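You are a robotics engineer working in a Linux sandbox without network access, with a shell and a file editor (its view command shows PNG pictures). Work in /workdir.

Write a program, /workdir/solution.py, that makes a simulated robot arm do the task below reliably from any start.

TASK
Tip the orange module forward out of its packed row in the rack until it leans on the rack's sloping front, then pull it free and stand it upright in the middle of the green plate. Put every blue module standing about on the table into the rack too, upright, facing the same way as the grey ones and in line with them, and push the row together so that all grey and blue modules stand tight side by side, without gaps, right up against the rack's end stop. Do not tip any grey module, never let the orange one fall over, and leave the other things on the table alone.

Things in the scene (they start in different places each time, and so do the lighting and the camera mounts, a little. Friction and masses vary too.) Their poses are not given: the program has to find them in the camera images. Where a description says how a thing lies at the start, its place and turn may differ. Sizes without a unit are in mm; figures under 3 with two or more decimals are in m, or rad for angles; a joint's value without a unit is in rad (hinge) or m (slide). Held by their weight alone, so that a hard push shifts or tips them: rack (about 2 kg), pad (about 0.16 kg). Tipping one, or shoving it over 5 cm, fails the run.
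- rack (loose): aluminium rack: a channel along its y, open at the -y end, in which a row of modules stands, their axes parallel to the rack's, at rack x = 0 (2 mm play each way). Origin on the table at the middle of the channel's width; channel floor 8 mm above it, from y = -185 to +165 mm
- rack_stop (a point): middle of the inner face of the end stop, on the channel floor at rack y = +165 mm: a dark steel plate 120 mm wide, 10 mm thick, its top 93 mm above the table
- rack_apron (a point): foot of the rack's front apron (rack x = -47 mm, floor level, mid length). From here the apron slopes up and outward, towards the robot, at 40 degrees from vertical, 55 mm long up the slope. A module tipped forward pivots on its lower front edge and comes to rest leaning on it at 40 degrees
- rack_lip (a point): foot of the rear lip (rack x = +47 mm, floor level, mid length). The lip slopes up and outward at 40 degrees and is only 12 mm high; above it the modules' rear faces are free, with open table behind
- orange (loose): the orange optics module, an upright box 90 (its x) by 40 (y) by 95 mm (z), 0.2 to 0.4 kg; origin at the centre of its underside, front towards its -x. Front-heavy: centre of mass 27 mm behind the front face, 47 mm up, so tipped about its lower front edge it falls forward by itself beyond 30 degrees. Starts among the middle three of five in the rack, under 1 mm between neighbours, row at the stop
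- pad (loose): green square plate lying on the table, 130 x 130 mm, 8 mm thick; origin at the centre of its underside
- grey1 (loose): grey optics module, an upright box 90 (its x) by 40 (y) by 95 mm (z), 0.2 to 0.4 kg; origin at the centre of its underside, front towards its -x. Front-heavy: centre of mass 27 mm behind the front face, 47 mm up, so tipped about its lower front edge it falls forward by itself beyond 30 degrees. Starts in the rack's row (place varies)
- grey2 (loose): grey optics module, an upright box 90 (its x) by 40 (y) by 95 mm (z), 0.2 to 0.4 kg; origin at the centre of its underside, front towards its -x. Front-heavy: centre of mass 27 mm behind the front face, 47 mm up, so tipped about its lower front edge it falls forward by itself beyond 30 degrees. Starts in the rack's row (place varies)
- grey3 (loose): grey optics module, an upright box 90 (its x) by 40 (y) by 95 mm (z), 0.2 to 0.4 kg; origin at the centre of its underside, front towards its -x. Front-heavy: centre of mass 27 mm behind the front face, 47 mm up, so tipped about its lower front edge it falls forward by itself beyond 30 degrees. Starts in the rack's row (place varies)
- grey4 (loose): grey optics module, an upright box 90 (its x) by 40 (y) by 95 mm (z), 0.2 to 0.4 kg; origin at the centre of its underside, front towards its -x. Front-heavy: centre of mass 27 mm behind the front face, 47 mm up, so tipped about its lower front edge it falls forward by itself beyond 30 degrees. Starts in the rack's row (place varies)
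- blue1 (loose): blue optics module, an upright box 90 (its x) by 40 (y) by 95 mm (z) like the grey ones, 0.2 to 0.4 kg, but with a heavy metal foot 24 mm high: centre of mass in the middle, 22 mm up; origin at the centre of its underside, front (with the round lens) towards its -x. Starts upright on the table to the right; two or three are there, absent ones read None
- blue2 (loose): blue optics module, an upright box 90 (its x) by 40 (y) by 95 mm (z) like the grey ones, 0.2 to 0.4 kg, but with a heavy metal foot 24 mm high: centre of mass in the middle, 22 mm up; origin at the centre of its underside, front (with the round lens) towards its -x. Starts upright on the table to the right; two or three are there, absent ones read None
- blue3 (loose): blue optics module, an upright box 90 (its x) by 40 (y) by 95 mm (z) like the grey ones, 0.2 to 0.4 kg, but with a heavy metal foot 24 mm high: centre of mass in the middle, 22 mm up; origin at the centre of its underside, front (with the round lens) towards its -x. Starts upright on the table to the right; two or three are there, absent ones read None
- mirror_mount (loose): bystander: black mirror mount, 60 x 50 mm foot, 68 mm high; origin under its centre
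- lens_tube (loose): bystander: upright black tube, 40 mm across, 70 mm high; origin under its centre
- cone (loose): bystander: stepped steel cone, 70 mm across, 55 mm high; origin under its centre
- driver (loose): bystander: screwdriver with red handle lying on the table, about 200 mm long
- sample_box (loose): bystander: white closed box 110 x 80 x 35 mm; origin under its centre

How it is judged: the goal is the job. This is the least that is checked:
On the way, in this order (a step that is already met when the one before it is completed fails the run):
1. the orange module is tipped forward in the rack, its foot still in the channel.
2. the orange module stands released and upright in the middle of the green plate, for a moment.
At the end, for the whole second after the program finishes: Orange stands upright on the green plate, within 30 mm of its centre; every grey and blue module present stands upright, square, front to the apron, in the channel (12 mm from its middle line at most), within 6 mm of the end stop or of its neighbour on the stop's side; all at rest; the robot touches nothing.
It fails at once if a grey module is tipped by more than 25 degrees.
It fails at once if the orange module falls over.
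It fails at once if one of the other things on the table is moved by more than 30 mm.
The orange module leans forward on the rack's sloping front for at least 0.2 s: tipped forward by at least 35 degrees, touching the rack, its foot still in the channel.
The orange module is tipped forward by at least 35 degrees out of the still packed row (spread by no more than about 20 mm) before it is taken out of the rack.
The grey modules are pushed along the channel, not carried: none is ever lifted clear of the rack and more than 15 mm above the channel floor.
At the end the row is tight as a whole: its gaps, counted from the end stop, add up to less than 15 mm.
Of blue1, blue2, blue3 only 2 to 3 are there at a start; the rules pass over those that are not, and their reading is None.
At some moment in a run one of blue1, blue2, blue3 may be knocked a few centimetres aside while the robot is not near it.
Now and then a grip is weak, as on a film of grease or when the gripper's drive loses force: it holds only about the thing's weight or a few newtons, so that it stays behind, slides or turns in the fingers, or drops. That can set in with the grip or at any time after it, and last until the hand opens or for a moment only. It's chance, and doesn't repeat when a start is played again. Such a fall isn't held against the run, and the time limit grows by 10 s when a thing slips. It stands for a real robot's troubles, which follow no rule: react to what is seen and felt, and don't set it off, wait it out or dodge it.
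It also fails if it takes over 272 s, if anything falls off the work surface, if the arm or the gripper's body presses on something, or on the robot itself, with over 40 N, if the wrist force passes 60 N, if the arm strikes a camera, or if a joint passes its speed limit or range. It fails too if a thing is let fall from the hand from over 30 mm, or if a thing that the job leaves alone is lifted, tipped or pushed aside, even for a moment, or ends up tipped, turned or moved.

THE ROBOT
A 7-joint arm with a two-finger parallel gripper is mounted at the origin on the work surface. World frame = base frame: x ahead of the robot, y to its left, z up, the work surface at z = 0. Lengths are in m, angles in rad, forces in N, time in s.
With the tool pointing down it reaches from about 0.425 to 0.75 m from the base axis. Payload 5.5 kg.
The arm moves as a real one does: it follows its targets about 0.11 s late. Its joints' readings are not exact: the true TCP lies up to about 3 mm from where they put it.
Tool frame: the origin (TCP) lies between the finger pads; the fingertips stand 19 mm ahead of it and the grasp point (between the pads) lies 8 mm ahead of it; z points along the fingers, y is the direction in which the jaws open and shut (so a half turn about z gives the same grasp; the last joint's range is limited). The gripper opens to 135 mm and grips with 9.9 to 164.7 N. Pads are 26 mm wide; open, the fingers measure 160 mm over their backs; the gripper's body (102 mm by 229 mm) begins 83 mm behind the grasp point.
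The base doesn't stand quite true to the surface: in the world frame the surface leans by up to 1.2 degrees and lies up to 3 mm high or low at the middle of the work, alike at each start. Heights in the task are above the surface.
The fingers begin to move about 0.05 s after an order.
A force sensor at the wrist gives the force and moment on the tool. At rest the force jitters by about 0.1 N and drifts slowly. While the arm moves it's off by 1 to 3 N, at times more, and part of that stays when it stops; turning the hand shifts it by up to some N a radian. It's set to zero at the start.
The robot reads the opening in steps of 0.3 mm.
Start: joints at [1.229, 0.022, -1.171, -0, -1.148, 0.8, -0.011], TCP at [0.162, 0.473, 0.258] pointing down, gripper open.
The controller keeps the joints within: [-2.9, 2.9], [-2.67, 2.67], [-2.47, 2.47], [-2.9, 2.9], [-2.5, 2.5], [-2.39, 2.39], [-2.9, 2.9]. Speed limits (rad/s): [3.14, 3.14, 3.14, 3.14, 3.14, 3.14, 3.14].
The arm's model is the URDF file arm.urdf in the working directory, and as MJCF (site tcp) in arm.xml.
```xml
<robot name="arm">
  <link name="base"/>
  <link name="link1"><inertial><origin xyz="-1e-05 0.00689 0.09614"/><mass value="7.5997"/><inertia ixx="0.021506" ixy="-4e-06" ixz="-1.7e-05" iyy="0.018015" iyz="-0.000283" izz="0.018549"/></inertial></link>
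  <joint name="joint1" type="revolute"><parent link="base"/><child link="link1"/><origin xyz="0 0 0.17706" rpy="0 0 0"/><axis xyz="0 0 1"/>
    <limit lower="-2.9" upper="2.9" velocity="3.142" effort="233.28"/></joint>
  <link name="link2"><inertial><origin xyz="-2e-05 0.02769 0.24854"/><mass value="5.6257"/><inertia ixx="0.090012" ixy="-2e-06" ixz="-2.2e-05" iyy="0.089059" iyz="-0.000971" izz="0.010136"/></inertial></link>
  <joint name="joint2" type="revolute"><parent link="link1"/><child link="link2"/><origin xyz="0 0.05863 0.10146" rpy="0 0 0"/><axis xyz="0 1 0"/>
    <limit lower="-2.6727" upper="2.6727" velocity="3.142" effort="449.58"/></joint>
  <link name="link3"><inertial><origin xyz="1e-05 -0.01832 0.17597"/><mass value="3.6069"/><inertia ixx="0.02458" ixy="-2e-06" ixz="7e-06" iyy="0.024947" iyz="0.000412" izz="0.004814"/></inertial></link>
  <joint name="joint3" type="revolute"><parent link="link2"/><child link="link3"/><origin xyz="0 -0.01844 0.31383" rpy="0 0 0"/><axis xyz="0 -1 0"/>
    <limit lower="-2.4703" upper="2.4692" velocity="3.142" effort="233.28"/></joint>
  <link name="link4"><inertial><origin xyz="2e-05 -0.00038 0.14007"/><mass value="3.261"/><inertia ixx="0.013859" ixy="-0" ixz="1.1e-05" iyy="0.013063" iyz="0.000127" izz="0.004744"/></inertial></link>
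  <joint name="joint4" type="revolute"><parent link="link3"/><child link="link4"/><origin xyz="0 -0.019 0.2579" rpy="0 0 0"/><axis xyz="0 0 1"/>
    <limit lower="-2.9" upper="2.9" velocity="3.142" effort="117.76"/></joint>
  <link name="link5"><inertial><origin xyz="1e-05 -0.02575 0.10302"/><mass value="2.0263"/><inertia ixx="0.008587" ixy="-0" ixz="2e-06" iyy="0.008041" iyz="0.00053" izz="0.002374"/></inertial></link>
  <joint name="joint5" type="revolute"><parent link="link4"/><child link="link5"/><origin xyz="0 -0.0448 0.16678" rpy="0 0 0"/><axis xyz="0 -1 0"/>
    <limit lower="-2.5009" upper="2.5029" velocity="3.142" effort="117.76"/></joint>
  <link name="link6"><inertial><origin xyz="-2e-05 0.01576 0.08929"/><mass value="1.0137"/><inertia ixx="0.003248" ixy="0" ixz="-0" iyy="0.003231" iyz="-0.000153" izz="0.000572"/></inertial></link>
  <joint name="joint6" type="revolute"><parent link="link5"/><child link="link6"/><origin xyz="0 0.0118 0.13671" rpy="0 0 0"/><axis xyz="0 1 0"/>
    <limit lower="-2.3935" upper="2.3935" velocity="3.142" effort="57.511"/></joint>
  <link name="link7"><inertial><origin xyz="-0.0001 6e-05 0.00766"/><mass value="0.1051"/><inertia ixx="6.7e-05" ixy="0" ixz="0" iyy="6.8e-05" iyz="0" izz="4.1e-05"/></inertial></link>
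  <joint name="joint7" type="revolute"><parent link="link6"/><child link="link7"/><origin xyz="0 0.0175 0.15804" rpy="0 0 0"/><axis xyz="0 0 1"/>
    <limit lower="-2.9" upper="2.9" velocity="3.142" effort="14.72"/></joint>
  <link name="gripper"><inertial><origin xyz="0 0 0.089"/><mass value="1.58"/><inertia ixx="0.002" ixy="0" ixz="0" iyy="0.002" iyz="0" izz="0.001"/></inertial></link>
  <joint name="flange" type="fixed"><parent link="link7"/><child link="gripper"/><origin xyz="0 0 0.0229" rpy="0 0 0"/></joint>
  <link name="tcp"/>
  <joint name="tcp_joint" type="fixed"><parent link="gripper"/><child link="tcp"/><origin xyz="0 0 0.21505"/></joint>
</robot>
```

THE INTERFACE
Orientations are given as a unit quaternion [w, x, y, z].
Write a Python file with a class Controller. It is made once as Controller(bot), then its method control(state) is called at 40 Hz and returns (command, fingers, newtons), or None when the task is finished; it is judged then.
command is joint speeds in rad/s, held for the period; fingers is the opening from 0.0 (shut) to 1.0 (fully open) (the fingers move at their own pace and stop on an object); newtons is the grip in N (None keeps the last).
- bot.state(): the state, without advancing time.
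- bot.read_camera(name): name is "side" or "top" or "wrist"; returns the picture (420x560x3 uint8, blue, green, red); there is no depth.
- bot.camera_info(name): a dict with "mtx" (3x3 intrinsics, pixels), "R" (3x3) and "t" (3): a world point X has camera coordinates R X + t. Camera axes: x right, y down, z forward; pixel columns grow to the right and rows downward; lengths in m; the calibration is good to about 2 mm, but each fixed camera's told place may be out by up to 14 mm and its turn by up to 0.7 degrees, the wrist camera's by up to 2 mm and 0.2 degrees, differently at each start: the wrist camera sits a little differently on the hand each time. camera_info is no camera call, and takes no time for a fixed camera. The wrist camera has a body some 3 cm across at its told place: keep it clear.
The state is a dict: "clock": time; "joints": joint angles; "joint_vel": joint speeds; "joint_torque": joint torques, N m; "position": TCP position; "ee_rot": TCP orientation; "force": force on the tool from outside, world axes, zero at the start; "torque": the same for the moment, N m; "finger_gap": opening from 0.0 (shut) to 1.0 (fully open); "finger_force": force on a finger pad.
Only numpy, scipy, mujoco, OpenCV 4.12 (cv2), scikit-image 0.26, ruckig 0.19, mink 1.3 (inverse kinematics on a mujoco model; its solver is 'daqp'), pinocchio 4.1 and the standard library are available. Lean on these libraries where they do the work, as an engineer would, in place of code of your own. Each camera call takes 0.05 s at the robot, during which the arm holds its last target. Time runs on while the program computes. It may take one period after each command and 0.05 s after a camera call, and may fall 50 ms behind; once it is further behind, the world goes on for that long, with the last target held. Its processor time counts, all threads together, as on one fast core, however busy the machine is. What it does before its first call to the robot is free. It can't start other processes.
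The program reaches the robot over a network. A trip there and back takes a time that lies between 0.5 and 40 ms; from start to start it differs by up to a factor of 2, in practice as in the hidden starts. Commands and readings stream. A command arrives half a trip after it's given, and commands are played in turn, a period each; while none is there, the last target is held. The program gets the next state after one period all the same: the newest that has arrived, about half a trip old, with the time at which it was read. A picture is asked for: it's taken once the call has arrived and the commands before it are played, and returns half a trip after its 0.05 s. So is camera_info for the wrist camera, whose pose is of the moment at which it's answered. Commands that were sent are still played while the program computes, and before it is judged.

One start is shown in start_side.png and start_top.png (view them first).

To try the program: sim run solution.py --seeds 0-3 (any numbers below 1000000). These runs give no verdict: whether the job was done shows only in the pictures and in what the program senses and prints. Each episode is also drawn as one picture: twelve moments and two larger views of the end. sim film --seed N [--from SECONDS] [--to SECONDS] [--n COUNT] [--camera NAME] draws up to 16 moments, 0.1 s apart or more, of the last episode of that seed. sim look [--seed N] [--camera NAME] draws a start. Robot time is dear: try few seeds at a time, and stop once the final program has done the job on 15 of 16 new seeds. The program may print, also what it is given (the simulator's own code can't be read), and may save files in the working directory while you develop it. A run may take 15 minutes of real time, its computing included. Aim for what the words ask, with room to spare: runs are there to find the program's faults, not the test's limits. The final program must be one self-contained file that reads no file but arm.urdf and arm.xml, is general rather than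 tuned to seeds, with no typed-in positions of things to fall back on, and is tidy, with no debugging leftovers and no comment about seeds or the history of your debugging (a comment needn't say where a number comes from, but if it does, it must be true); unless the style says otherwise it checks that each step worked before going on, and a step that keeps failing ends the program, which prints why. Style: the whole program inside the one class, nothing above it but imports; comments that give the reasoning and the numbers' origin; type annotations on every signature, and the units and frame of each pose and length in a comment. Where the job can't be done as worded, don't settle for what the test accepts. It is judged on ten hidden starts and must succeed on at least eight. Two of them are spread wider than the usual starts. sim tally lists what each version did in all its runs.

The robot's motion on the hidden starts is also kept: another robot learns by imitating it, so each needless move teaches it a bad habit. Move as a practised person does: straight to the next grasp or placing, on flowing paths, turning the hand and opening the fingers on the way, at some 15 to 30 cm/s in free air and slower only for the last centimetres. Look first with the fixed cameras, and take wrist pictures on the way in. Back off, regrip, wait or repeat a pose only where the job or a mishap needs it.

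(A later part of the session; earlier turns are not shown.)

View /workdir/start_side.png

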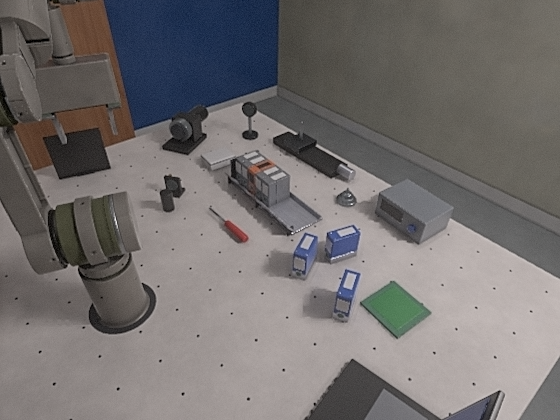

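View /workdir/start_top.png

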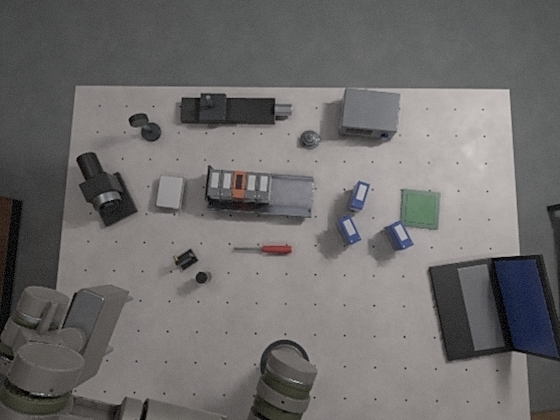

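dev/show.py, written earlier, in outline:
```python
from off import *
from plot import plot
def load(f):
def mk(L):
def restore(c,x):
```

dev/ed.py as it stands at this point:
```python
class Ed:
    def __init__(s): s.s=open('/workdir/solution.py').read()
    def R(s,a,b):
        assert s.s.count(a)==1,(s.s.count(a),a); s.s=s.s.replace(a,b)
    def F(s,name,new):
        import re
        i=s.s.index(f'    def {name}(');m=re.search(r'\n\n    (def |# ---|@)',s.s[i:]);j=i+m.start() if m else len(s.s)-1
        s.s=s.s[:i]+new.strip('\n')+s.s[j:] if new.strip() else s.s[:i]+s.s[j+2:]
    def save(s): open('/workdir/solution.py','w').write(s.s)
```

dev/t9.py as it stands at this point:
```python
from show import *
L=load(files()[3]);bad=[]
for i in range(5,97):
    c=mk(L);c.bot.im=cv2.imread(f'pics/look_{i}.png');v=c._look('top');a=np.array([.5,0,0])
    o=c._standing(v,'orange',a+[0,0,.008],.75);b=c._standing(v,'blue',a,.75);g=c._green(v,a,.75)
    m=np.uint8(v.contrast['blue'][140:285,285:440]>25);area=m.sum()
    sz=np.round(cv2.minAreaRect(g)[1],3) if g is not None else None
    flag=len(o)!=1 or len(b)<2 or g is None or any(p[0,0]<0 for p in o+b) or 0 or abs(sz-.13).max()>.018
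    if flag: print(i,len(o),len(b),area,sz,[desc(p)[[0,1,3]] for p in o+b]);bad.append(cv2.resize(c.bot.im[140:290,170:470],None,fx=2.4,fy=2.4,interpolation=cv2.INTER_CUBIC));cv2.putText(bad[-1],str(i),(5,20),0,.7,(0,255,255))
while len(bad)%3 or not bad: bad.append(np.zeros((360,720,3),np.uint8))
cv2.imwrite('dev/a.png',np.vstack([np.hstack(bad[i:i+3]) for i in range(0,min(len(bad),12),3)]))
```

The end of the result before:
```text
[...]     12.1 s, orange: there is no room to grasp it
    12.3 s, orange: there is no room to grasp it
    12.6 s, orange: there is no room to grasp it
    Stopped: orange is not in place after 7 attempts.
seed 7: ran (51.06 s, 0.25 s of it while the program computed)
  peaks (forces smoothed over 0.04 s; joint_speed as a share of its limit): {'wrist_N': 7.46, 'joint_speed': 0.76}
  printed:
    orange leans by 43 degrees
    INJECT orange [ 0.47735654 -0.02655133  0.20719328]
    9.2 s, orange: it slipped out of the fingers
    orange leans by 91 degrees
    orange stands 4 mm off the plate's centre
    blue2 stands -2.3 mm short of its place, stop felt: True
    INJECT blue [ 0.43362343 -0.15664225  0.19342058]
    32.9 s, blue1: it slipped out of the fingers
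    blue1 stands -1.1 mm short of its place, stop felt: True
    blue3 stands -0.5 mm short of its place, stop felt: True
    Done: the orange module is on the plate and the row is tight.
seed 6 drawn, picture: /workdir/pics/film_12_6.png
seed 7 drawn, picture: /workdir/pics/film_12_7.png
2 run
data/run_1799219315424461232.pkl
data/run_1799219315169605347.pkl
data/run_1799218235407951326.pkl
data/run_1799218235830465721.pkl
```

```bash
cd /workdir; python dev/show.py -1 8 36 | head -40; cp dev/b.png dev/c.png;  python dev/show.py -2 8 36 | head -30
```

View /workdir/dev/b.png

View /workdir/dev/c.png

```text
8.01 _stand/_go [480.7 128.  203.8  -2.9  35.3] [-1.3  0.1 -0.6] cpu 2
9.21 _back_off/_wait [ 476.1 -200.9  205.1    5.2   13. ] [ 0.6 -1.1 -2.3] cpu 2
9.41 _back_off/_withdraw/_go [ 476.1 -200.9  205.1    5.2   13. ] [-0.7 -0.9  1. ] cpu 3
9.86 _fetch/_search/_travel [ 465.6 -201.9  250.8    5.2   13. ] [ 0.6  0.8 -0.3] cpu 4
10.76 _fetch/_search/_travel [ 548.7 -155.   240.     5.2    0. ] [-0.3 -0.1 -1.1] cpu 74
12.08 _fetch/_enter_slanted/_travel [ 384.  -111.9  240.     5.2    0. ] [-0.6 -0.4  0.1] cpu 410
12.97 _fetch/_enter_slanted/_go [ 302.1 -133.4  193.1    9.3   41.2] [-0.6  1.1  1. ] cpu 1
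14.73 _fetch/_grip [ 330.2 -131.2   58.7    9.6   44. ] [-0.4 -0.6 -0.6] cpu 0
14.93 _fetch/_grip/_wait [ 330.2 -131.2   58.7    9.6   44. ] [-0.3 -0.7  0.6] cpu 0
15.18 _stand/_lift/_go [ 330.2 -131.2   58.8    9.6   44. ] [-0.3 -0.8 -2.3] cpu 3
15.66 _stand/_go [ 330.2 -131.3  125.7    9.6   44. ] [-1.9 -1.6 -3.5] cpu 2
17.38 _stand/_swoop/_go [ 481.9 -437.7  191.2 -105.6  -44.1] [ 0.1  0.1 -0.9] cpu 30
18.81 _stand/_feel [ 563.2 -414.9   75.8 -109.2  -47.9] [-0.2 -0.5 -3.7] cpu 2
19.28 _stand/_release/_wait [ 563.2 -414.9   73.2 -109.2  -47.9] [1.  0.2 4.9] cpu 0
19.43 _stand/_withdraw/_go [ 563.2 -414.9   73.2 -109.2  -47.9] [-0.4 -0.6 -0.6] cpu 28
20.20 _fetch/_sight/_travel [ 548.6 -457.   128.6 -109.2  -47.9] [-0.7  0.1 -0.1] cpu 11
21.02 _fetch/_swoop/_go [ 461.4 -333.3  187.6  -99.7   -3.9] [0.3 1.5 1.1] cpu 86
22.09 _fetch/_grip [ 451.  -324.5   69.9  -98.9    0. ] [-1.1 -0.7 -0.4] cpu 0
22.29 _fetch/_grip/_wait [ 451.  -324.5   69.9  -98.9    0. ] [-0.8 -0.9 -0.1] cpu 2
22.54 _seat/_lift/_go [ 451.  -324.5   69.9  -98.9    0. ] [-0.7 -0.6 -2.5] cpu 0
23.02 _seat/_go [ 451.  -324.5  136.9  -98.9    0. ] [-1.9 -0.9 -5.5] cpu 0
24.54 _seat/_swoop/_go [580.9   2.1 197.6 -94.8  -0. ] [-0.8 -0.7 -1.7] cpu 35
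25.48 _seat/_go [586.9  13.   82.4 -94.6  -0.3] [ 0.1 -0.7 -4. ] cpu 37
26.57 _seat/_feel [590.5  65.2  81.3 -94.6  -0.3] [ 0.5 -1.3 -2.9] cpu 1
28.00 _seat/_release/_wait [590.7  68.2  78.5 -94.6  -0.3] [-4.1 -5.   2.6] cpu 0
28.15 _seat/_withdraw/_go [590.7  68.2  78.5 -94.6  -0.3] [-0.7 -0.5  0.4] cpu 28
28.62 _fetch/_sight/_travel [590.7  68.2 122.4 -94.6  -0.3] [-1.4  1.5 -1.9] cpu 12
29.97 _fetch/_swoop/_go [ 414.  -175.   188.6  -99.6   -0. ] [-0.6 -1.6  0.7] cpu 45
31.03 _fetch/_grip [ 404.5 -185.8   70.9 -100.     0. ] [ 0.  -0.6 -0.5] cpu 3
31.16 _fetch/_grip/_wait [ 404.5 -185.8   70.9 -100.     0. ] [-0.4 -0.3  0.1] cpu 3
31.41 _seat/_lift/_go [ 404.5 -185.8   70.9 -100.     0. ] [-0.9 -0.8 -3.5] cpu 0
31.88 _seat/_go [ 404.5 -185.8  137.9 -100.     0. ] [ 0.1  0.5 -6.5] cpu 2
32.93 _back_off/_wait [552.5 -20.  198.  -95.6   0. ] [-0.7  0.1  0.1] cpu 2
33.13 _fetch/_search/_travel [552.5 -20.  198.  -95.6   0. ] [-1.1 -0.1  0.5] cpu 3
33.93 _fetch/_sight/_travel [527.5 -77.5 240.  -95.6   0. ] [-0.9 -0.9 -0.2] cpu 462
34.93 _fetch/_swoop/_go [ 491.8 -161.5  194.1 -150.8    0. ] [-0.4  0.5  0.6] cpu 83
36.00 _fetch/_grip [ 489.2 -162.    68.2 -155.5    0. ] [-1.  -0.2 -1.4] cpu 0
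8.00 _stand/_go [474.7  94.5 190.3  -2.1  39.2] [-0.2  0.4 -3.3] cpu 0
9.15 _back_off/_wait [ 551.2 -192.8  205.1   -3.8   12.9] [-0.9 -0.1  1.4] cpu 0
9.35 _back_off/_withdraw/_go [ 551.2 -192.8  205.1   -3.8   12.9] [ 2.3 -1.9  2.1] cpu 0
9.80 _fetch/_search/_travel [ 540.8 -192.1  250.8   -3.8   12.9] [ 0.6 -0.6  0.5] cpu 2
10.65 _fetch/_search/_travel [ 615.7 -161.6  240.    -3.8    0. ] [ 0.6 -1.3 -1.5] cpu 355
11.50 _fetch/_search/_travel [ 640.5 -206.5  240.    -3.8    0. ] [ 0.6 -1.2 -0.1] cpu 298
11.82 _fetch/_search/_travel [ 641.  -207.2  240.    -3.8    0. ] [ 0.4 -0.7  0.3] cpu 285
12.09 _fetch/_search/_travel [ 641.1 -207.3  240.    -3.8    0. ] [-0.2 -0.5  0.1] cpu 370
12.34 _fetch/_search/_travel [ 641.1 -207.4  240.    -3.8    0. ] [ 0.  -0.7  0. ] cpu 428
12.62 _rest [ 641.  -207.4  240.    -3.8    0. ] [ 0.1 -0.7  0.1] cpu 370
13.00  [ 641.  -207.4  240.    -3.8    0. ] [-0.1 -0.8  0.2] cpu 0
```

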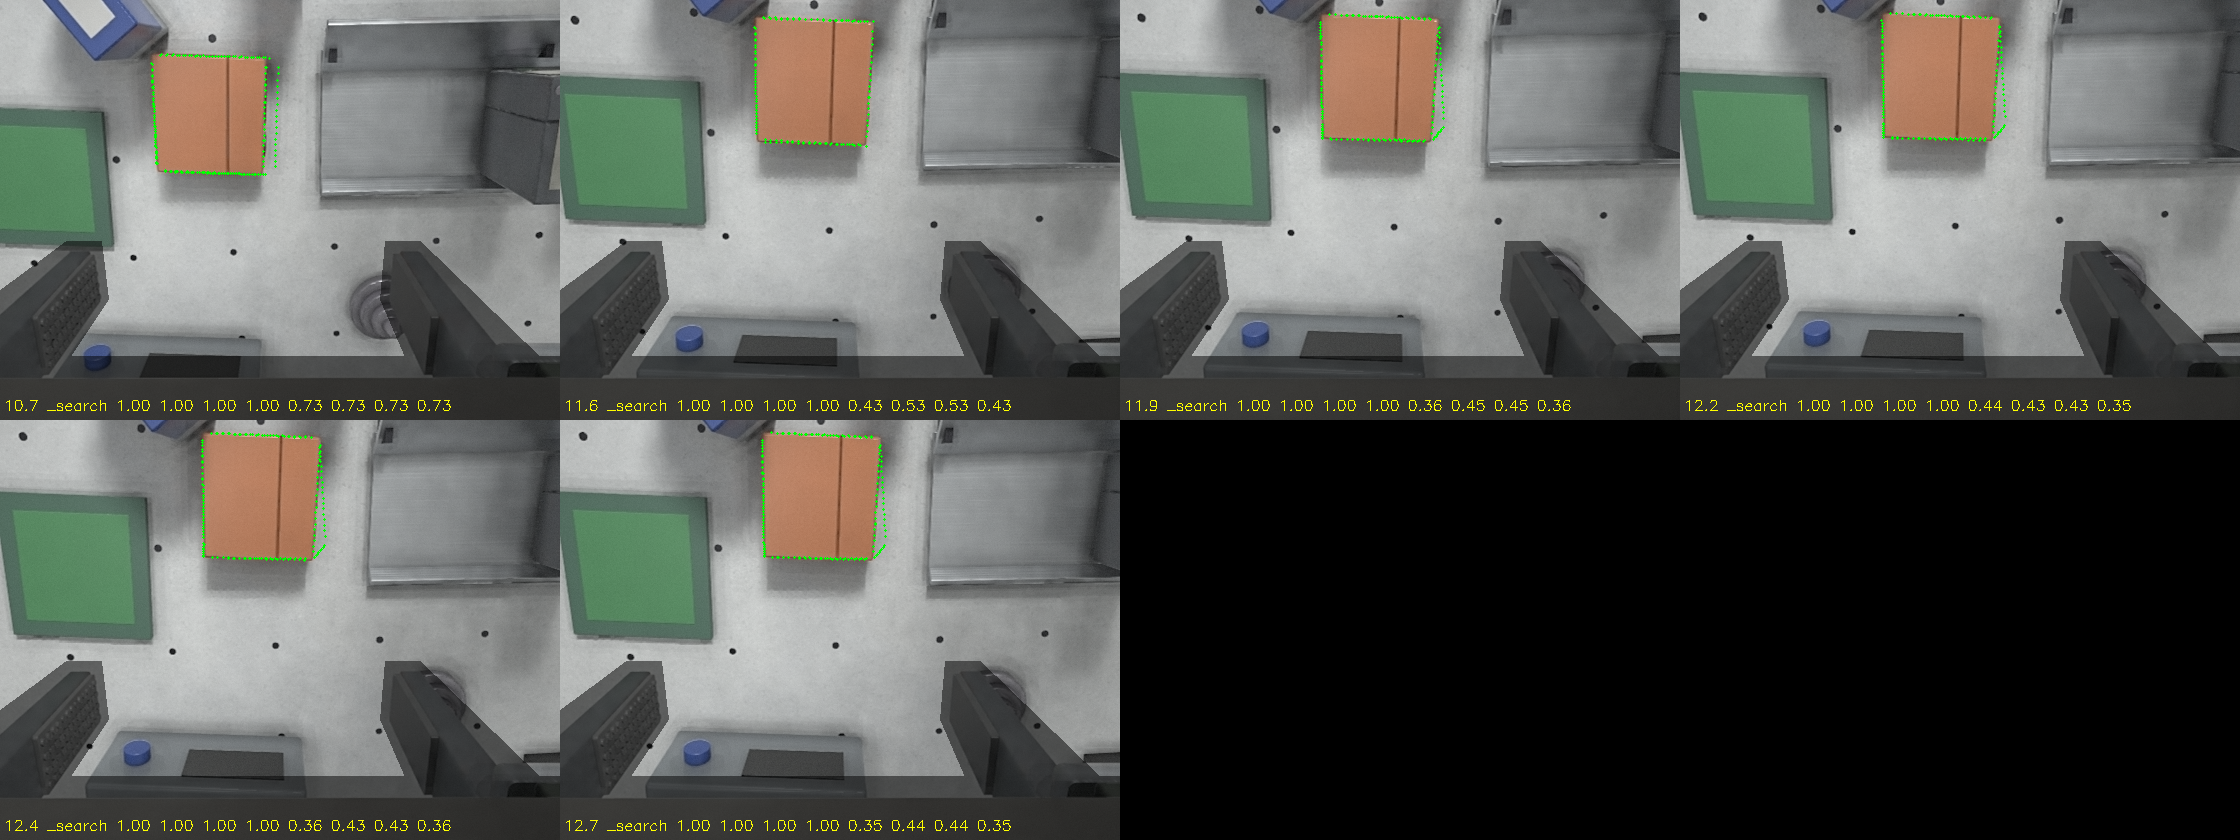

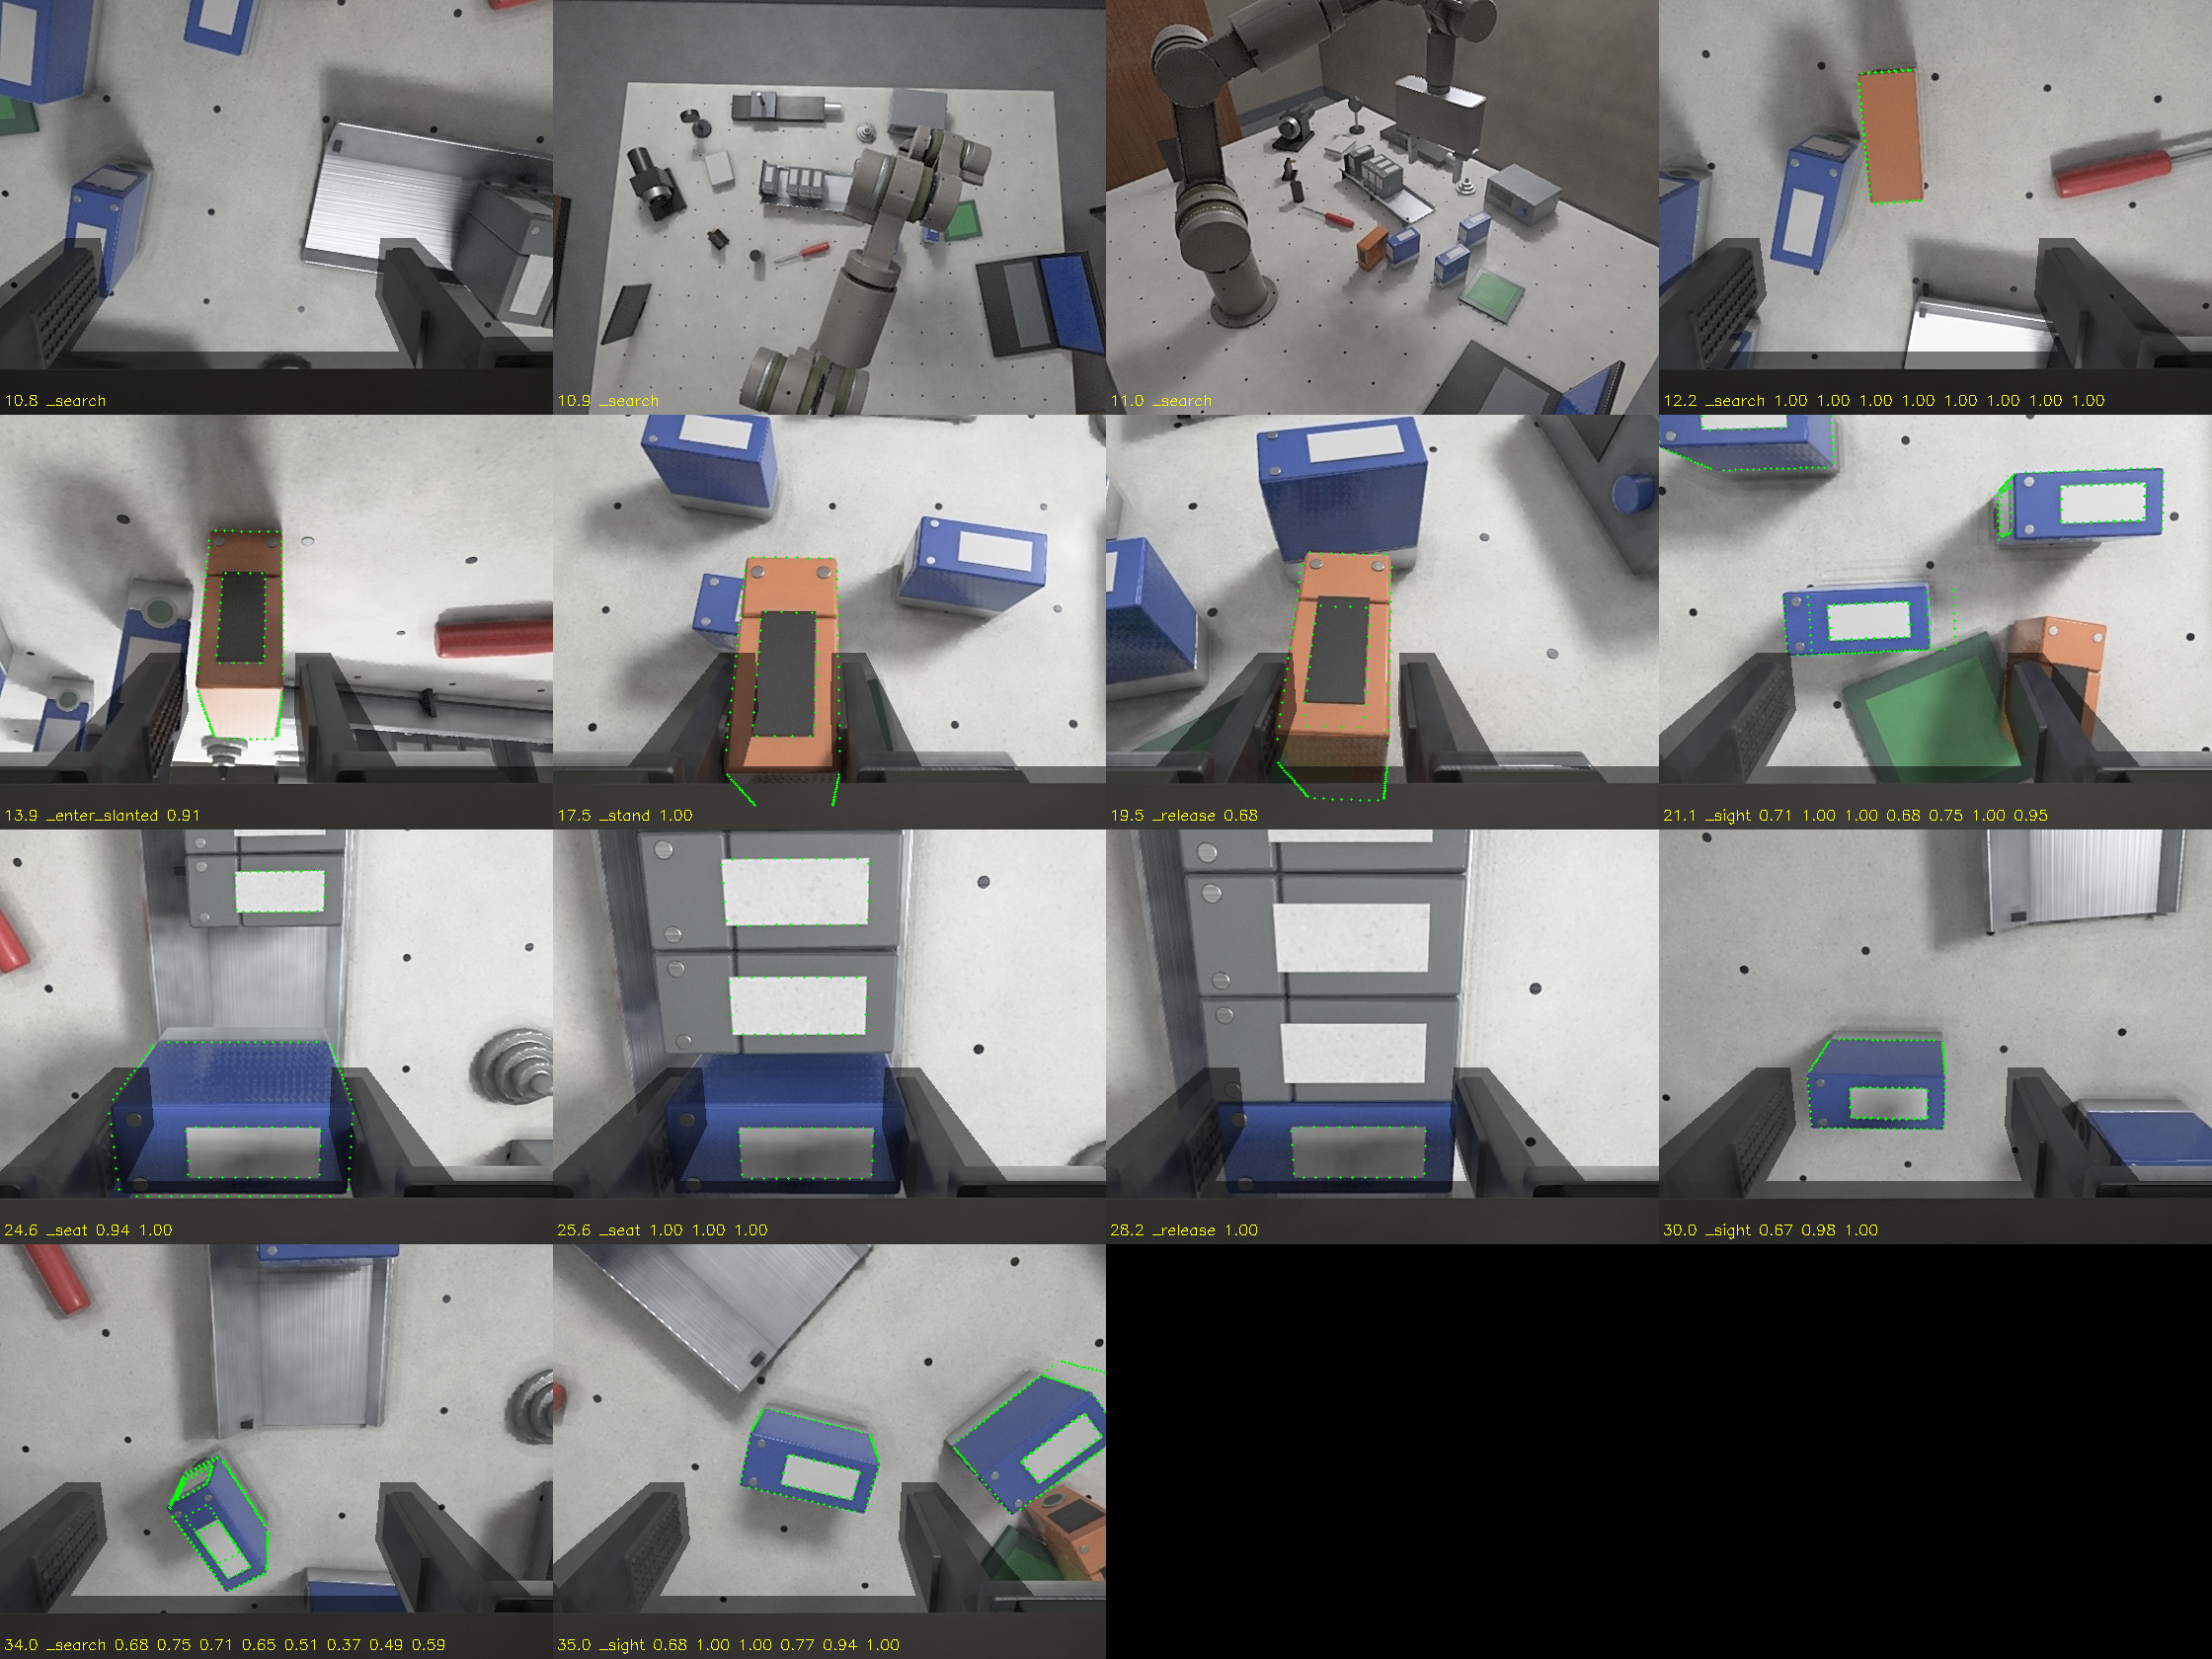

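```bash
cd /workdir; cat > dev/t11.py <<'E'
from show import *
L=load(files()[-1]);c=mk(L)
for x in L:
    if x[0]=='pic': print(x[5],desc(x[6]['plate']))
x=[x for x in L if x[0]=='pic' and x[5]=='_stand'][0];v=restore(c,x)
pl=c._plan_view(v,'green',c.plate[:3,3],.13);print(c._green(v,c.plate[:3,3],.13))
r=[x for x in L if x[0]=='pic' and x[5]=='_review'][-1]
cv2.imwrite('dev/a.png',np.hstack([x[2],cv2.cvtColor(np.uint8(np.clip(v.contrast['green']*8+100,0,255)),8),cv2.cvtColor(cv2.resize(np.uint8(np.clip(np.nan_to_num(pl,nan=-20)*8+100,0,255)),(420,420)),8),r[2]]))
print(np.median(x[2][::8,::8].reshape(-1,3),axis=0))
E
python dev/t11.py
```

View /workdir/dev/a.png

```text
_survey [0. 0. 0. 0. 0.]
_tip [ 490.5 -440.2    8.    10.8    0. ]
_enter_slanted [ 490.3 -436.6    8.    10.8    0. ]
_search [ 490.3 -436.6    8.    10.8    0. ]
_search [ 490.3 -436.6    8.    10.8    0. ]
_search [ 490.3 -436.6    8.    10.8    0. ]
_search [ 490.3 -436.6    8.    10.8    0. ]
_enter_slanted [ 490.3 -436.6    8.    10.8    0. ]
_stand [ 490.3 -436.6    8.    10.8    0. ]
_release [ 566.6 -404.2    8.    10.8    0. ]
_sight [ 566.6 -404.2    8.    10.8    0. ]
_seat [ 566.6 -404.2    8.    10.8    0. ]
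_seat [ 566.6 -404.2    8.    10.8    0. ]
_release [ 566.6 -404.2    8.    10.8    0. ]
_sight [ 566.6 -404.2    8.    10.8    0. ]
_search [ 566.6 -404.2    8.    10.8    0. ]
_sight [ 566.6 -404.2    8.    10.8    0. ]
_seat [ 566.6 -404.2    8.    10.8    0. ]
_seat [ 566.6 -404.2    8.    10.8    0. ]
_release [ 566.6 -404.2    8.    10.8    0. ]
_sight [ 566.6 -404.2    8.    10.8    0. ]
_seat [ 566.6 -404.2    8.    10.8    0. ]
_seat [ 566.6 -404.2    8.    10.8    0. ]
_release [ 566.6 -404.2    8.    10.8    0. ]
_review [ 566.6 -404.2    8.    10.8    0. ]
_review [ 566.6 -404.2    8.    10.8    0. ]
[[ 0.5983 -0.4246]
 [ 0.5963 -0.4226]
 [ 0.5683 -0.4226]
 [ 0.5663 -0.4206]
 [ 0.5663 -0.4186]
 [ 0.5643 -0.4166]
 [ 0.5643 -0.4146]
 [ 0.5623 -0.4126]
 [ 0.5623 -0.4086]
 [ 0.5583 -0.4046]
 [ 0.5583 -0.4006]
 [ 0.5563 -0.3986]
 [ 0.5563 -0.3946]
 [ 0.5543 -0.3926]
 [ 0.5543 -0.3906]
 [ 0.5523 -0.3886]
 [ 0.5523 -0.3866]
 [ 0.5503 -0.3846]
 [ 0.5503 -0.3806]
 [ 0.5483 -0.3786]
 [ 0.5483 -0.3766]
 [ 0.5463 -0.3746]
 [ 0.5463 -0.3726]
 [ 0.5443 -0.3706]
 [ 0.5443 -0.3666]
 [ 0.5423 -0.3646]
 [ 0.5423 -0.3626]
 [ 0.5403 -0.3606]
 [ 0.5403 -0.3586]
 [ 0.5383 -0.3566]
 [ 0.5383 -0.3546]
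 [ 0.5363 -0.3526]
 [ 0.5363 -0.3466]
 [ 0.5423 -0.3466]
 [ 0.5443 -0.3446]
 [ 0.5523 -0.3446]
 [ 0.5543 -0.3466]
 [ 0.5563 -0.3466]
 [ 0.5583 -0.3486]
 [ 0.5603 -0.3486]
 [ 0.5623 -0.3466]
 [ 0.5623 -0.3446]
 [ 0.5643 -0.3446]
 [ 0.5663 -0.3426]
 [ 0.5703 -0.3426]
 [ 0.5723 -0.3446]
 [ 0.5803 -0.3446]
 [ 0.5863 -0.3386]
 [ 0.5943 -0.3386]
 [ 0.5963 -0.3366]
 [ 0.6043 -0.3366]
 [ 0.6063 -0.3346]
 [ 0.6103 -0.3346]
 [ 0.6163 -0.3286]
 [ 0.6183 -0.3286]
 [ 0.6183 -0.4246]]
[170. 165. 186.]
```

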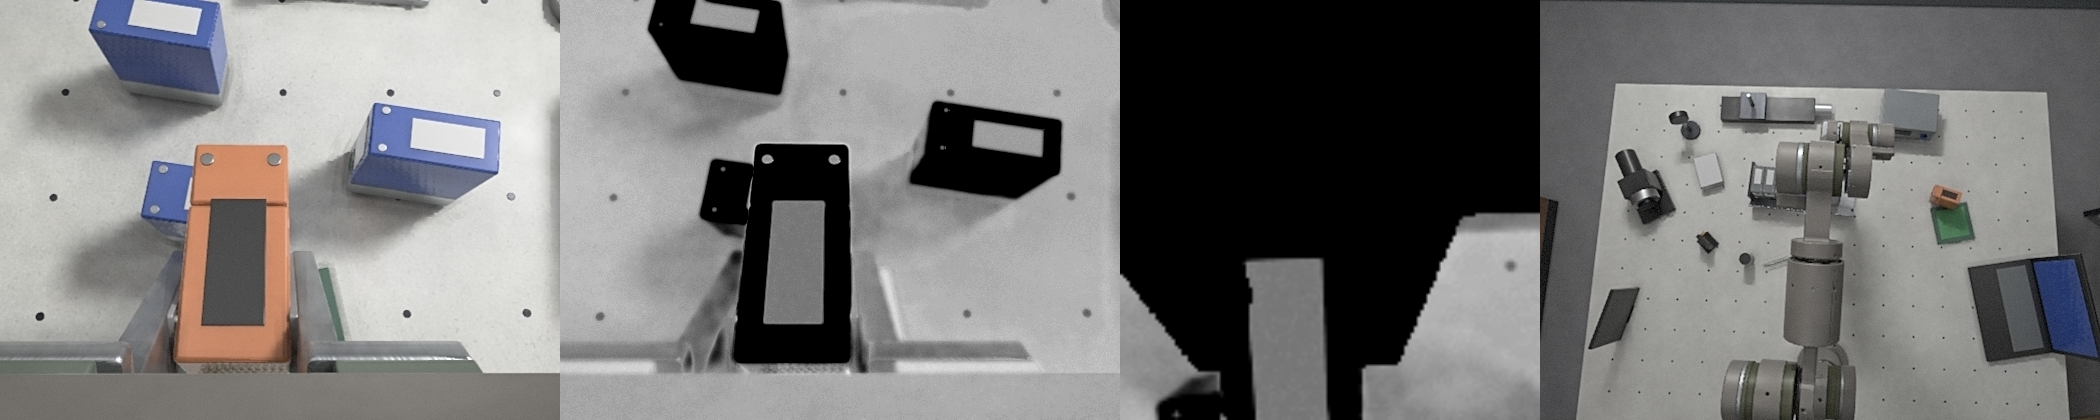

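```bash
cd /workdir; cat > dev/e8.py <<'E'
from ed import Ed
e=Ed();R=e.R;F=e.F
R('''        # Most of any picture is grey, which gives the colour of the light.
        cast = np.median(image[::8, ::8].reshape(-1, 3), axis=0)
        blue, green, red = (channel.astype(np.float32) * np.float32(cast.mean() / level)
                            for channel, level in zip(cv2.split(image), cast))
''','''        # The bright, nearly grey pixels are mostly table: they give the colour of the light.
        sample = image[::8, ::8].reshape(-1, 3) + 1.0
        grey = (np.ptp(sample, axis=1) < 0.15 * sample[:, 1]) & (sample[:, 1] >= np.median(sample[:, 1]))
        cast = np.median(sample[grey] / sample[grey, 1:2], axis=0) if grey.any() else np.ones(3)
        blue, green, red = (channel / np.float32(level) for channel, level in zip(cv2.split(image), cast))
''')
F('_green','''
    def _green(self, view: Controller.View, around: np.ndarray, radius: float) -> np.ndarray | None:
        """Outline (m, x and y) of what is seen of the plate within radius (m), if anything."""
        centre = np.r_[around[:2], self.FLOOR]
        plan = self._plan_view(view, "green", centre, radius)
        # Its dull rim is about 13 grey levels greener than the table, its middle about 40.
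        mask = cv2.morphologyEx(np.uint8(plan > 7), cv2.MORPH_OPEN, np.ones((3, 3), np.uint8))
        index = cv2.connectedComponents(mask)[1]
        vivid = np.bincount(index[(plan > 16) & (mask > 0)], minlength=1)
        if vivid.max() * self.CELL ** 2 < 0.1 * self.PLATE ** 2:
            return None
        outline = cv2.convexHull(cv2.findNonZero(np.uint8(index == vivid.argmax())))
        return np.float32(centre[:2] + outline[:, 0] * self.CELL - radius)
''')
F('_survey','''
    def _survey(self) -> None:
        """Rough places of everything, from the top camera."""
        view = self._look("top")
        ahead = np.array([0.5, 0.0, 0.0])  # with 0.75 m round it, covers all the arm reaches
        orange = self._standing(view, "orange", ahead + [0, 0, self.FLOOR], 0.75)
        blues = self._standing(view, "blue", ahead, 0.75)
        plate = self._find_plate(view, ahead, 0.75)
        if not orange or len(blues) < 2 or plate is None:
            raise self.Mishap("the top camera does not show the modules and the plate")
        self.plate = plate
        self.modules["orange"] = orange[0]
        for number, pose in enumerate(blues, 1):
            self.modules[f"blue{number}"] = pose

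    def _find_plate(self, view: Controller.View, around: np.ndarray, radius: float) -> np.ndarray | None:
        """Pose of the plate, in a view that shows all its sides."""
        green = self._green(view, around, radius)
        if green is None:
            return None
        (x, y), _, angle = cv2.minAreaRect(green)
        return self._pose([x, y, self.FLOOR], [0, 0, np.radians((angle + 45) % 90 - 45)])
''')
F('_review','''
    def _review(self) -> None:
        """A last look at the row and the plate; whatever is amiss is taken up again."""
        wrist, top = self._look("wrist"), self._look("top")
        seated = self._labelled(wrist, self._slot(self.end), 0.13)
        # The plate is measured afresh, so that the check does not rest on earlier pictures.
        plate = self._find_plate(top, self.plate[:3, 3], 0.2)
        self.plate = self.plate if plate is None else plate
        orange = self._standing(top, "orange", self.plate[:3, 3], 0.1)
        for name, pose in self.modules.items():
            if name == "orange":
                good = any(self._apart(self.plate, seen) < 0.018 for seen in orange)
            else:
                good = any(self._apart(pose, seen) < 0.006 for seen in seated)
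            if not good:
                print(f"{name} is not seen where it belongs")
                self.done.remove(name)
                self.lost.add(name)
''')
F('_plan','''
    def _plan(self, name: str) -> Controller.Grasp:
        """The best grasp there is room for: one that takes the module to its place; one
        that stands it up to be taken from there; or one that moves it, still lying, to
        where it can be stood up."""
        module = self.modules[name]
        grasp = self._row_grasp(name, module) if name != "orange" else None
        grasp = grasp or self._righting(name, module) or self._shifting(name, module)
        if grasp is None:
            self.lost.add(name)
            raise self.Mishap("there is no room to grasp it")
        return grasp

    def _righting(self, name: str, module: np.ndarray) -> Controller.Grasp | None:
        """A grasp from which one turn about the jaw axis stands the module up: the orange
        one on the plate, a blue one where its grasp for the row has room."""
        holds = []
        for axis, yaw in self._jaws(module, (1, 0)):
            lean = np.arctan2(-module[:2, 2] @ [np.cos(yaw), np.sin(yaw)], module[2, 2])
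            if abs(lean) < np.radians(55):
                # In line with the module and above its centre of mass, where it hangs
                # upright even in a weak grip. At this depth the fingertips stay 6 mm
                # ahead of the leaning orange module's neighbours.
                over = self.BALANCE if name == "orange" and axis == 1 else 0.0
                point, tilts = self._place(module, [over, 0, 0.069]), [lean]
            else:
                # A lying module's quarter turn is shared between picking and placing.
                point = self._place(module, [0, 0, 0.058]) + [0, 0, 0.005]
                tilts = [share * lean for share in (0.45, 0.35, 0.55)]
            holds += [(self._backed(np.r_[point, yaw, tilt], self.PAD), axis) for tilt in tilts]
        return self._transfer(name, module, holds, np.eye(4),
                              lambda spot: name == "orange" or self._row_grasp(name, spot) is not None)

    def _shifting(self, name: str, module: np.ndarray) -> Controller.Grasp | None:
        """A grasp from straight above that lays the module where it can be stood up."""
        middle = self._place(module, [0, 0, self.SIZE[2] / 2])
        up = np.abs(module[2, :3]).argmax()
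        level = Rotation.align_vectors([0, 0, np.sign(module[2, up])], np.eye(3)[up])[0]
        rest = self._pose([0, 0, self.SIZE[up] / 2], level.as_rotvec()) @ self._pose(
            [0, 0, -self.SIZE[2] / 2], [0, 0, 0])
        holds = [(np.r_[middle + [0, 0, self.PAD + self.SIZE[up] / 6], yaw, 0], axis)
                 for axis, yaw in self._jaws(module, (1, 0, 2))]
        return self._transfer(name, module, holds, rest,
                              lambda spot: self._righting(name, spot) is not None)

    @staticmethod
    def _jaws(module: np.ndarray, axes: tuple[int, ...]) -> list[tuple[int, float]]:
        """The module's axes that are roughly level, each with both yaws that grip along it."""
        return [(axis, np.arctan2(-sign * module[0, axis], sign * module[1, axis]))
                for axis in axes for sign in (1, -1) if abs(module[2, axis]) < 0.5]

    def _transfer(self, name: str, module: np.ndarray, holds: list[tuple[np.ndarray, int]],
                  rest: np.ndarray, suits: Callable[[np.ndarray], bool]) -> Controller.Grasp | None:
        """The first of holds (a hand and the module's axis it grips along) that has room
        both here and at a free spot that suits. rest is the module's pose on the spot."""
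        if name == "orange":
            places = [self.plate]
        else:
            here = self._place(module, [0, 0, self.SIZE[2] / 2])
            places = [self._pose([x, y, 0], [0, 0, 0]) for x, y, _ in (here, *self.homes)]
        holds = [(self._hand(self._tool_at(hand)), self.SIZE[axis]) for hand, axis in holds]
        holds = [hold for hold in holds if self._possible(name, *hold)]
        turns = np.radians([0, 90, -90, 180, 30, -30, 60, -60, 120, -120, 150, -150])
        box = self._lattice(*self._corners(0.0)[[0, -1]])
        for place, (hand, width), turn in itertools.product(places, holds, turns):
            spot = place @ self._pose([0, 0, 0], [0, 0, turn]) @ rest
            final = self._hand(spot @ np.linalg.inv(module) @ self._tool_at(hand))
            # Raised by 2 cm, it must be as clear of its neighbours as of what it will rest on.
            if (self._possible(name, final, width)
                    and self._room(name, self._place(spot, box) + [0, 0, 0.02]) > 0.013 and suits(spot)):
                return self.Grasp(name, hand, width, spot)
        return None
''')
F('_holds','')
R('''        if (np.hypot(*wrist[:2]) < 0.16 or np.linalg.norm(wrist) > 0.85
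                or abs(twist)''','''        # The hand does not lean outwards: the instruments round the work are not measured.
        if (not 0.16 < np.hypot(*wrist[:2]) < np.hypot(*hand[:2]) + 0.08 or np.linalg.norm(wrist) > 0.85
                or abs(twist)''')
F('_stand','''
    def _stand(self, name: str) -> Iterator[None]:
        """Carries the held module to its spot, turning it on the way, and sets it down."""
        spot = self.held.spot
        yield from self._lift(name)
        yield from self._go(self._holding(spot, self.CARRY - self._lowest(spot)), lead=0.3)
        view = self._look("wrist")
        self._read_held(view, name)
        if name == "orange":
            spot[:2, 3] += self._read_plate(view)
        # Stop short by what the heights from the camera and the joints may be out.
        yield from self._swoop(self._holding(spot, 0.004), grace=0.35, lead=0.1)
        if not (yield from self._feel(self.DOWN, 0.014, 0.012)):
            raise self.Mishap("it did not touch down")
        seen = yield from self._release(name, self._colour(name), spot)
        if name == "orange" and self._on_plate(seen):
            self.done.append(name)
            print(f"orange stands {self._apart(seen, self.plate) * 1e3:.0f} mm off the plate's centre")
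        yield from self._withdraw()
''')
R('''        if name == "orange" and self._upright(module) and self._apart(module, self.plate) < 0.01:''','''        if name == "orange" and self._on_plate(module):''')
R('''    # ------------------------------------------------------------------ the row
''','''    # ------------------------------------------------------------------ the plate and the row

    def _on_plate(self, module: np.ndarray) -> bool:
        """Whether a module stands in the middle of the plate."""
        return self._upright(module) and self._apart(module, self.plate) < 0.01
''')
F('_read_plate','''
    def _read_plate(self, view: Controller.View) -> np.ndarray:
        """Corrects the plate's centre and returns the correction (m, x and y). Part of it
        is hidden, so it is moved just as far as it takes to cover all the green seen."""
        green = self._green(view, self.plate[:3, 3], 0.13)
        if green is None:
            return np.zeros(2)
        local = (green - self.plate[:2, 3]) @ self.plate[:2, :2]
        bounds = [local.max(axis=0) - self.PLATE / 2, local.min(axis=0) + self.PLATE / 2]
        shift = self.plate[:2, :2] @ np.clip(0.0, *np.sort(bounds, axis=0))
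        self.plate[:2, 3] += shift
        return shift
''')
R('''        lowest = self._place(module, self._corners(0.0))[:, 2].min()
        yield from self._go(self.goal + [0, 0, max(0.0, self.CARRY - lowest), 0, 0], lead=0.5)''','''        rise = max(0.0, self.CARRY - self._lowest(module))
        yield from self._go(self.goal + [0, 0, rise, 0, 0], lead=0.5)''')
R("height = -self._place(pose, self._corners(0.0))[:, 2].min()","height = -self._lowest(pose)")
R('''    def _tipped(''','''    def _lowest(self, module: np.ndarray) -> float:
        """Height of a module's lowest corner, m."""
        return float(self._place(module, self._corners(0.0))[:, 2].min())

    def _tipped(''')
R("self.modules[name] = self._pose(expected[:3, 3], [0, 0, self._yaw(expected)])","self.modules[name] = expected")
R('''seen = yield from self._release(name, "white", self._tool(self.state) @ self.in_hand)''','''reached = self._in_row(self._tool(self.state) @ self.in_hand)[1]
        seen = yield from self._release(name, "white", self._slot(reached))''')
R('''        if name == "orange" and abs(self._in_row(module)[0]) < 0.03 and module[2, 3] < 0.06:''','''        x, y, z = self._in_row(module)
        if name == "orange" and abs(x) < 0.03 and self.end < y < 0 and z < 0.05:''')
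R('''        if abs(self.goal[4]) > 0.1:
            yield from self._go(self._backed''','''        if abs(self.goal[4]) > 0.1 and self.goal[2] < 0.15:
            yield from self._go(self._backed''')
R('''                if self.opening == 0.0 and self._gap() > 0.02:''','''                if self.opening == 0.0 and self._gap() > 0.03:''')
# neighbours
s=e.s;i=s.index('        view, colour, expected = self._look("wrist")');j=s.index('    def _enter_slanted')
e.s=s[:i]+'''        view = self._look("wrist")
        if name in self._read_standing(view, self._colour(name), self.modules[name]):
            self.lost.add(name)
            raise self.Mishap("it is not standing where it was last seen")

'''+s[j:]
R('''    def _read_row_end(''','''    def _read_standing(self, view: Controller.View, colour: str, around: np.ndarray) -> list[str]:
        """Measures the loose upright modules of a colour near a pose, which may have been
        knocked by up to 12 cm. Returns the names of those it cannot make out."""
        names = [name for name, pose in self.modules.items()
                 if self._colour(name) == colour and self._upright(pose) and name not in self.lost]
        unseen = [name for name in names
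                  if name not in self.done and self._apart(self.modules[name], around) < 0.16]
        seen = self._standing(view, colour, np.r_[around[:2, 3], self.FLOOR / 2], 0.2)
        apart = np.array([[self._apart(self.modules[name], pose) for pose in seen] for name in names])
        for i, k in zip(*linear_sum_assignment(apart.reshape(len(names), len(seen)))):
            if apart[i, k] < 0.12 and names[i] in unseen:
                self.modules[names[i]] = seen[k]
                unseen.remove(names[i])
        for name in list(unseen):  # a finger or the picture's edge cuts its label
            pose, match = self._fit(view, colour, self.modules[name], "upright", 14)
            if match < 0.7:
                pose = self._recognise(view, name, upright=True)
            if pose is not None and self._apart(pose, self.modules[name]) < 0.12:
                self.modules[name] = pose
                unseen.remove(name)
        return unseen

    def _read_row_end(''')
R('''            pose = self._recognise(self._look("wrist"), name)
            if pose is not None:
                self.modules[name] = pose
''','''            view = self._look("wrist")
            pose = self._recognise(view, name)
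            if pose is not None:
                self.modules[name] = pose
                if name == "orange":  # in falling it may have pushed a blue one
                    self._read_standing(view, "blue", pose)
''')
R("TRIES = 7 ","TRIES = 8 ")
e.save()
E
python dev/e8.py; python dev/t9.py;  python dev/t6.py 0 2>&1 | grep -a "plate\|release\|Error"; cat > dev/t12.py <<'E'
from show import *
L=load(files()[-2]);c=mk(L)
x=[x for x in L if x[0]=='pic' and x[5]=='_search'][0];v=restore(c,x);c.homes=[p[:3,3] for k,p in c.modules.items() if k!='orange']
c.modules['orange']=c._recognise(v,'orange');print(c.modules['orange'].round(3))
for i in range(2):
    t=time.time();g=c._plan('orange');print(g.hand,g.width,g.spot.round(3),time.time()-t,c._hand(g.spot@np.linalg.inv(c.modules['orange'])@c._tool_at(g.hand)));c.modules['orange']=g.spot
# random falls
rng=np.random.default_rng(0);from collections import Counter;C=Counter();tm=0
for f in files():
  L=load(f);c=mk(L);x=[x for x in L if x[0]=='pic' and x[5]=='_enter_slanted'][0];restore(c,x);c.homes=[p[:3,3].copy() for k,p in c.modules.items() if k!='orange'];base={k:p.copy() for k,p in c.modules.items()}
  for n in range(24):
    name=['orange','blue1'][n%2];c.modules={k:p.copy() for k,p in base.items()}
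    if name!='orange': c.modules['orange']=c.plate.copy()
    while True:
        rest=np.radians(90)*rng.choice([-1,1])*np.eye(3)[rng.choice([0,0,1])]
        p=c._pose([rng.uniform(.35,.65),rng.uniform(-.4,.05),0],[0,0,rng.uniform(-3.2,3.2)])@c._pose([0,0,0],rest)@c._pose([0,0,-.0475],[0,0,0]);p[2,3]-=c._lowest(p)
        if c._room(name,c._place(p,c._lattice(*c._corners(0)[[0,-1]]))+[0,0,.005])>.002: break
    c.modules[name]=p;t=time.time()
    try: g=c._plan(name);C[name,'right' if c._upright(g.spot) else 'shift']+=1
    except c.Mishap: C[name,'none']+=1
    tm=max(tm,time.time()-t)
print(C,tm)
E
python dev/t12.py
```

```text
87 1 3 805 None [array([574.4, 124.5,   8.4]), array([ 428.3, -377. ,   15.9]), array([ 367.7, -232.1,   -1.6]), array([ 569.2, -291.2,  -23.2])]
90 1 2 502 [0.112 0.112] [array([482. , 186.4,   0.3]), array([ 369.1, -326.6,   -2.6]), array([ 417.5, -183.9,    2.3])]
  _stand orange 1.0 0.86 [-0.2 -1.3 -3.2  0.  -1.4] plate [ 0.4 -2.6] [0.128 0.128]
  release 1.0 0.87 [ 0.9 -0.2 -0.4 -0.1  0. ]
  _stand orange 0.7 0.74 [ 1.8 -0.7 -3.7  0.   0.3] plate [0. 0.] [0.13  0.115]
  release 0.86 0.37 [-0.7 -2.7  5.1 -0.2  0. ]
  _stand orange 1.0 0.84 [-1.1  0.9 -1.7  0.1 -2. ] plate [-0.3 -0.9] [0.129 0.119]
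  release 0.98 0.86 [ 0.5 -0.3 -1.6 -0.4  0. ]
  _stand orange 0.86 0.8 [-3.1  0.9  1.3  0.  -1.1] plate [1.1 5.3] [0.129 0.107]
  release 0.75 0.43 [-0.5 -4.   2.7  0.1  0. ]
  _stand orange 1.0 0.83 [-1.4  1.9 -1.   0.  -1.3] plate [0.9 3.1] [0.129 0.106]
  release 0.99 0.85 [ 0.7 -1.3  0.2 -0.6  0. ]
    p0=c.plate.copy();c._read_plate(v);print('plate',(c.plate-p0)[:2,3].round(4)*1e3,np.array(cv2.minAreaRect(c._green(v,p0[:3,3],.13))[1]).round(3),end='')
[[ 0.099  0.012  0.995  0.516]
 [ 0.995  0.007 -0.099 -0.196]
 [-0.008  1.    -0.011  0.022]
 [ 0.     0.     0.     1.   ]]
[ 0.5636 -0.2002  0.0357 -0.0993  0.    ] 0.09 [[-0.091  0.    -0.996  0.664]
 [-0.996 -0.     0.091 -0.377]
 [ 0.     1.     0.     0.028]
 [ 0.     0.     0.     1.   ]] 0.0310211181640625 [ 0.6167 -0.3724  0.0427 -3.2322  0.0115]
[ 0.6019 -0.3711  0.0398 -0.0907  0.5498] 0.09 [[-0.817 -0.576  0.     0.617]
 [ 0.576 -0.817  0.    -0.372]
 [ 0.     0.     1.     0.008]
 [ 0.     0.     0.     1.   ]] 0.012168407440185547 [ 0.6098 -0.3821  0.0702 -2.1851 -1.021 ]
Counter({('blue1', 'shift'): 51, ('orange', 'shift'): 49, ('orange', 'right'): 34, ('blue1', 'right'): 26, ('blue1', 'none'): 7, ('orange', 'none'): 1}) 0.4500429630279541
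```

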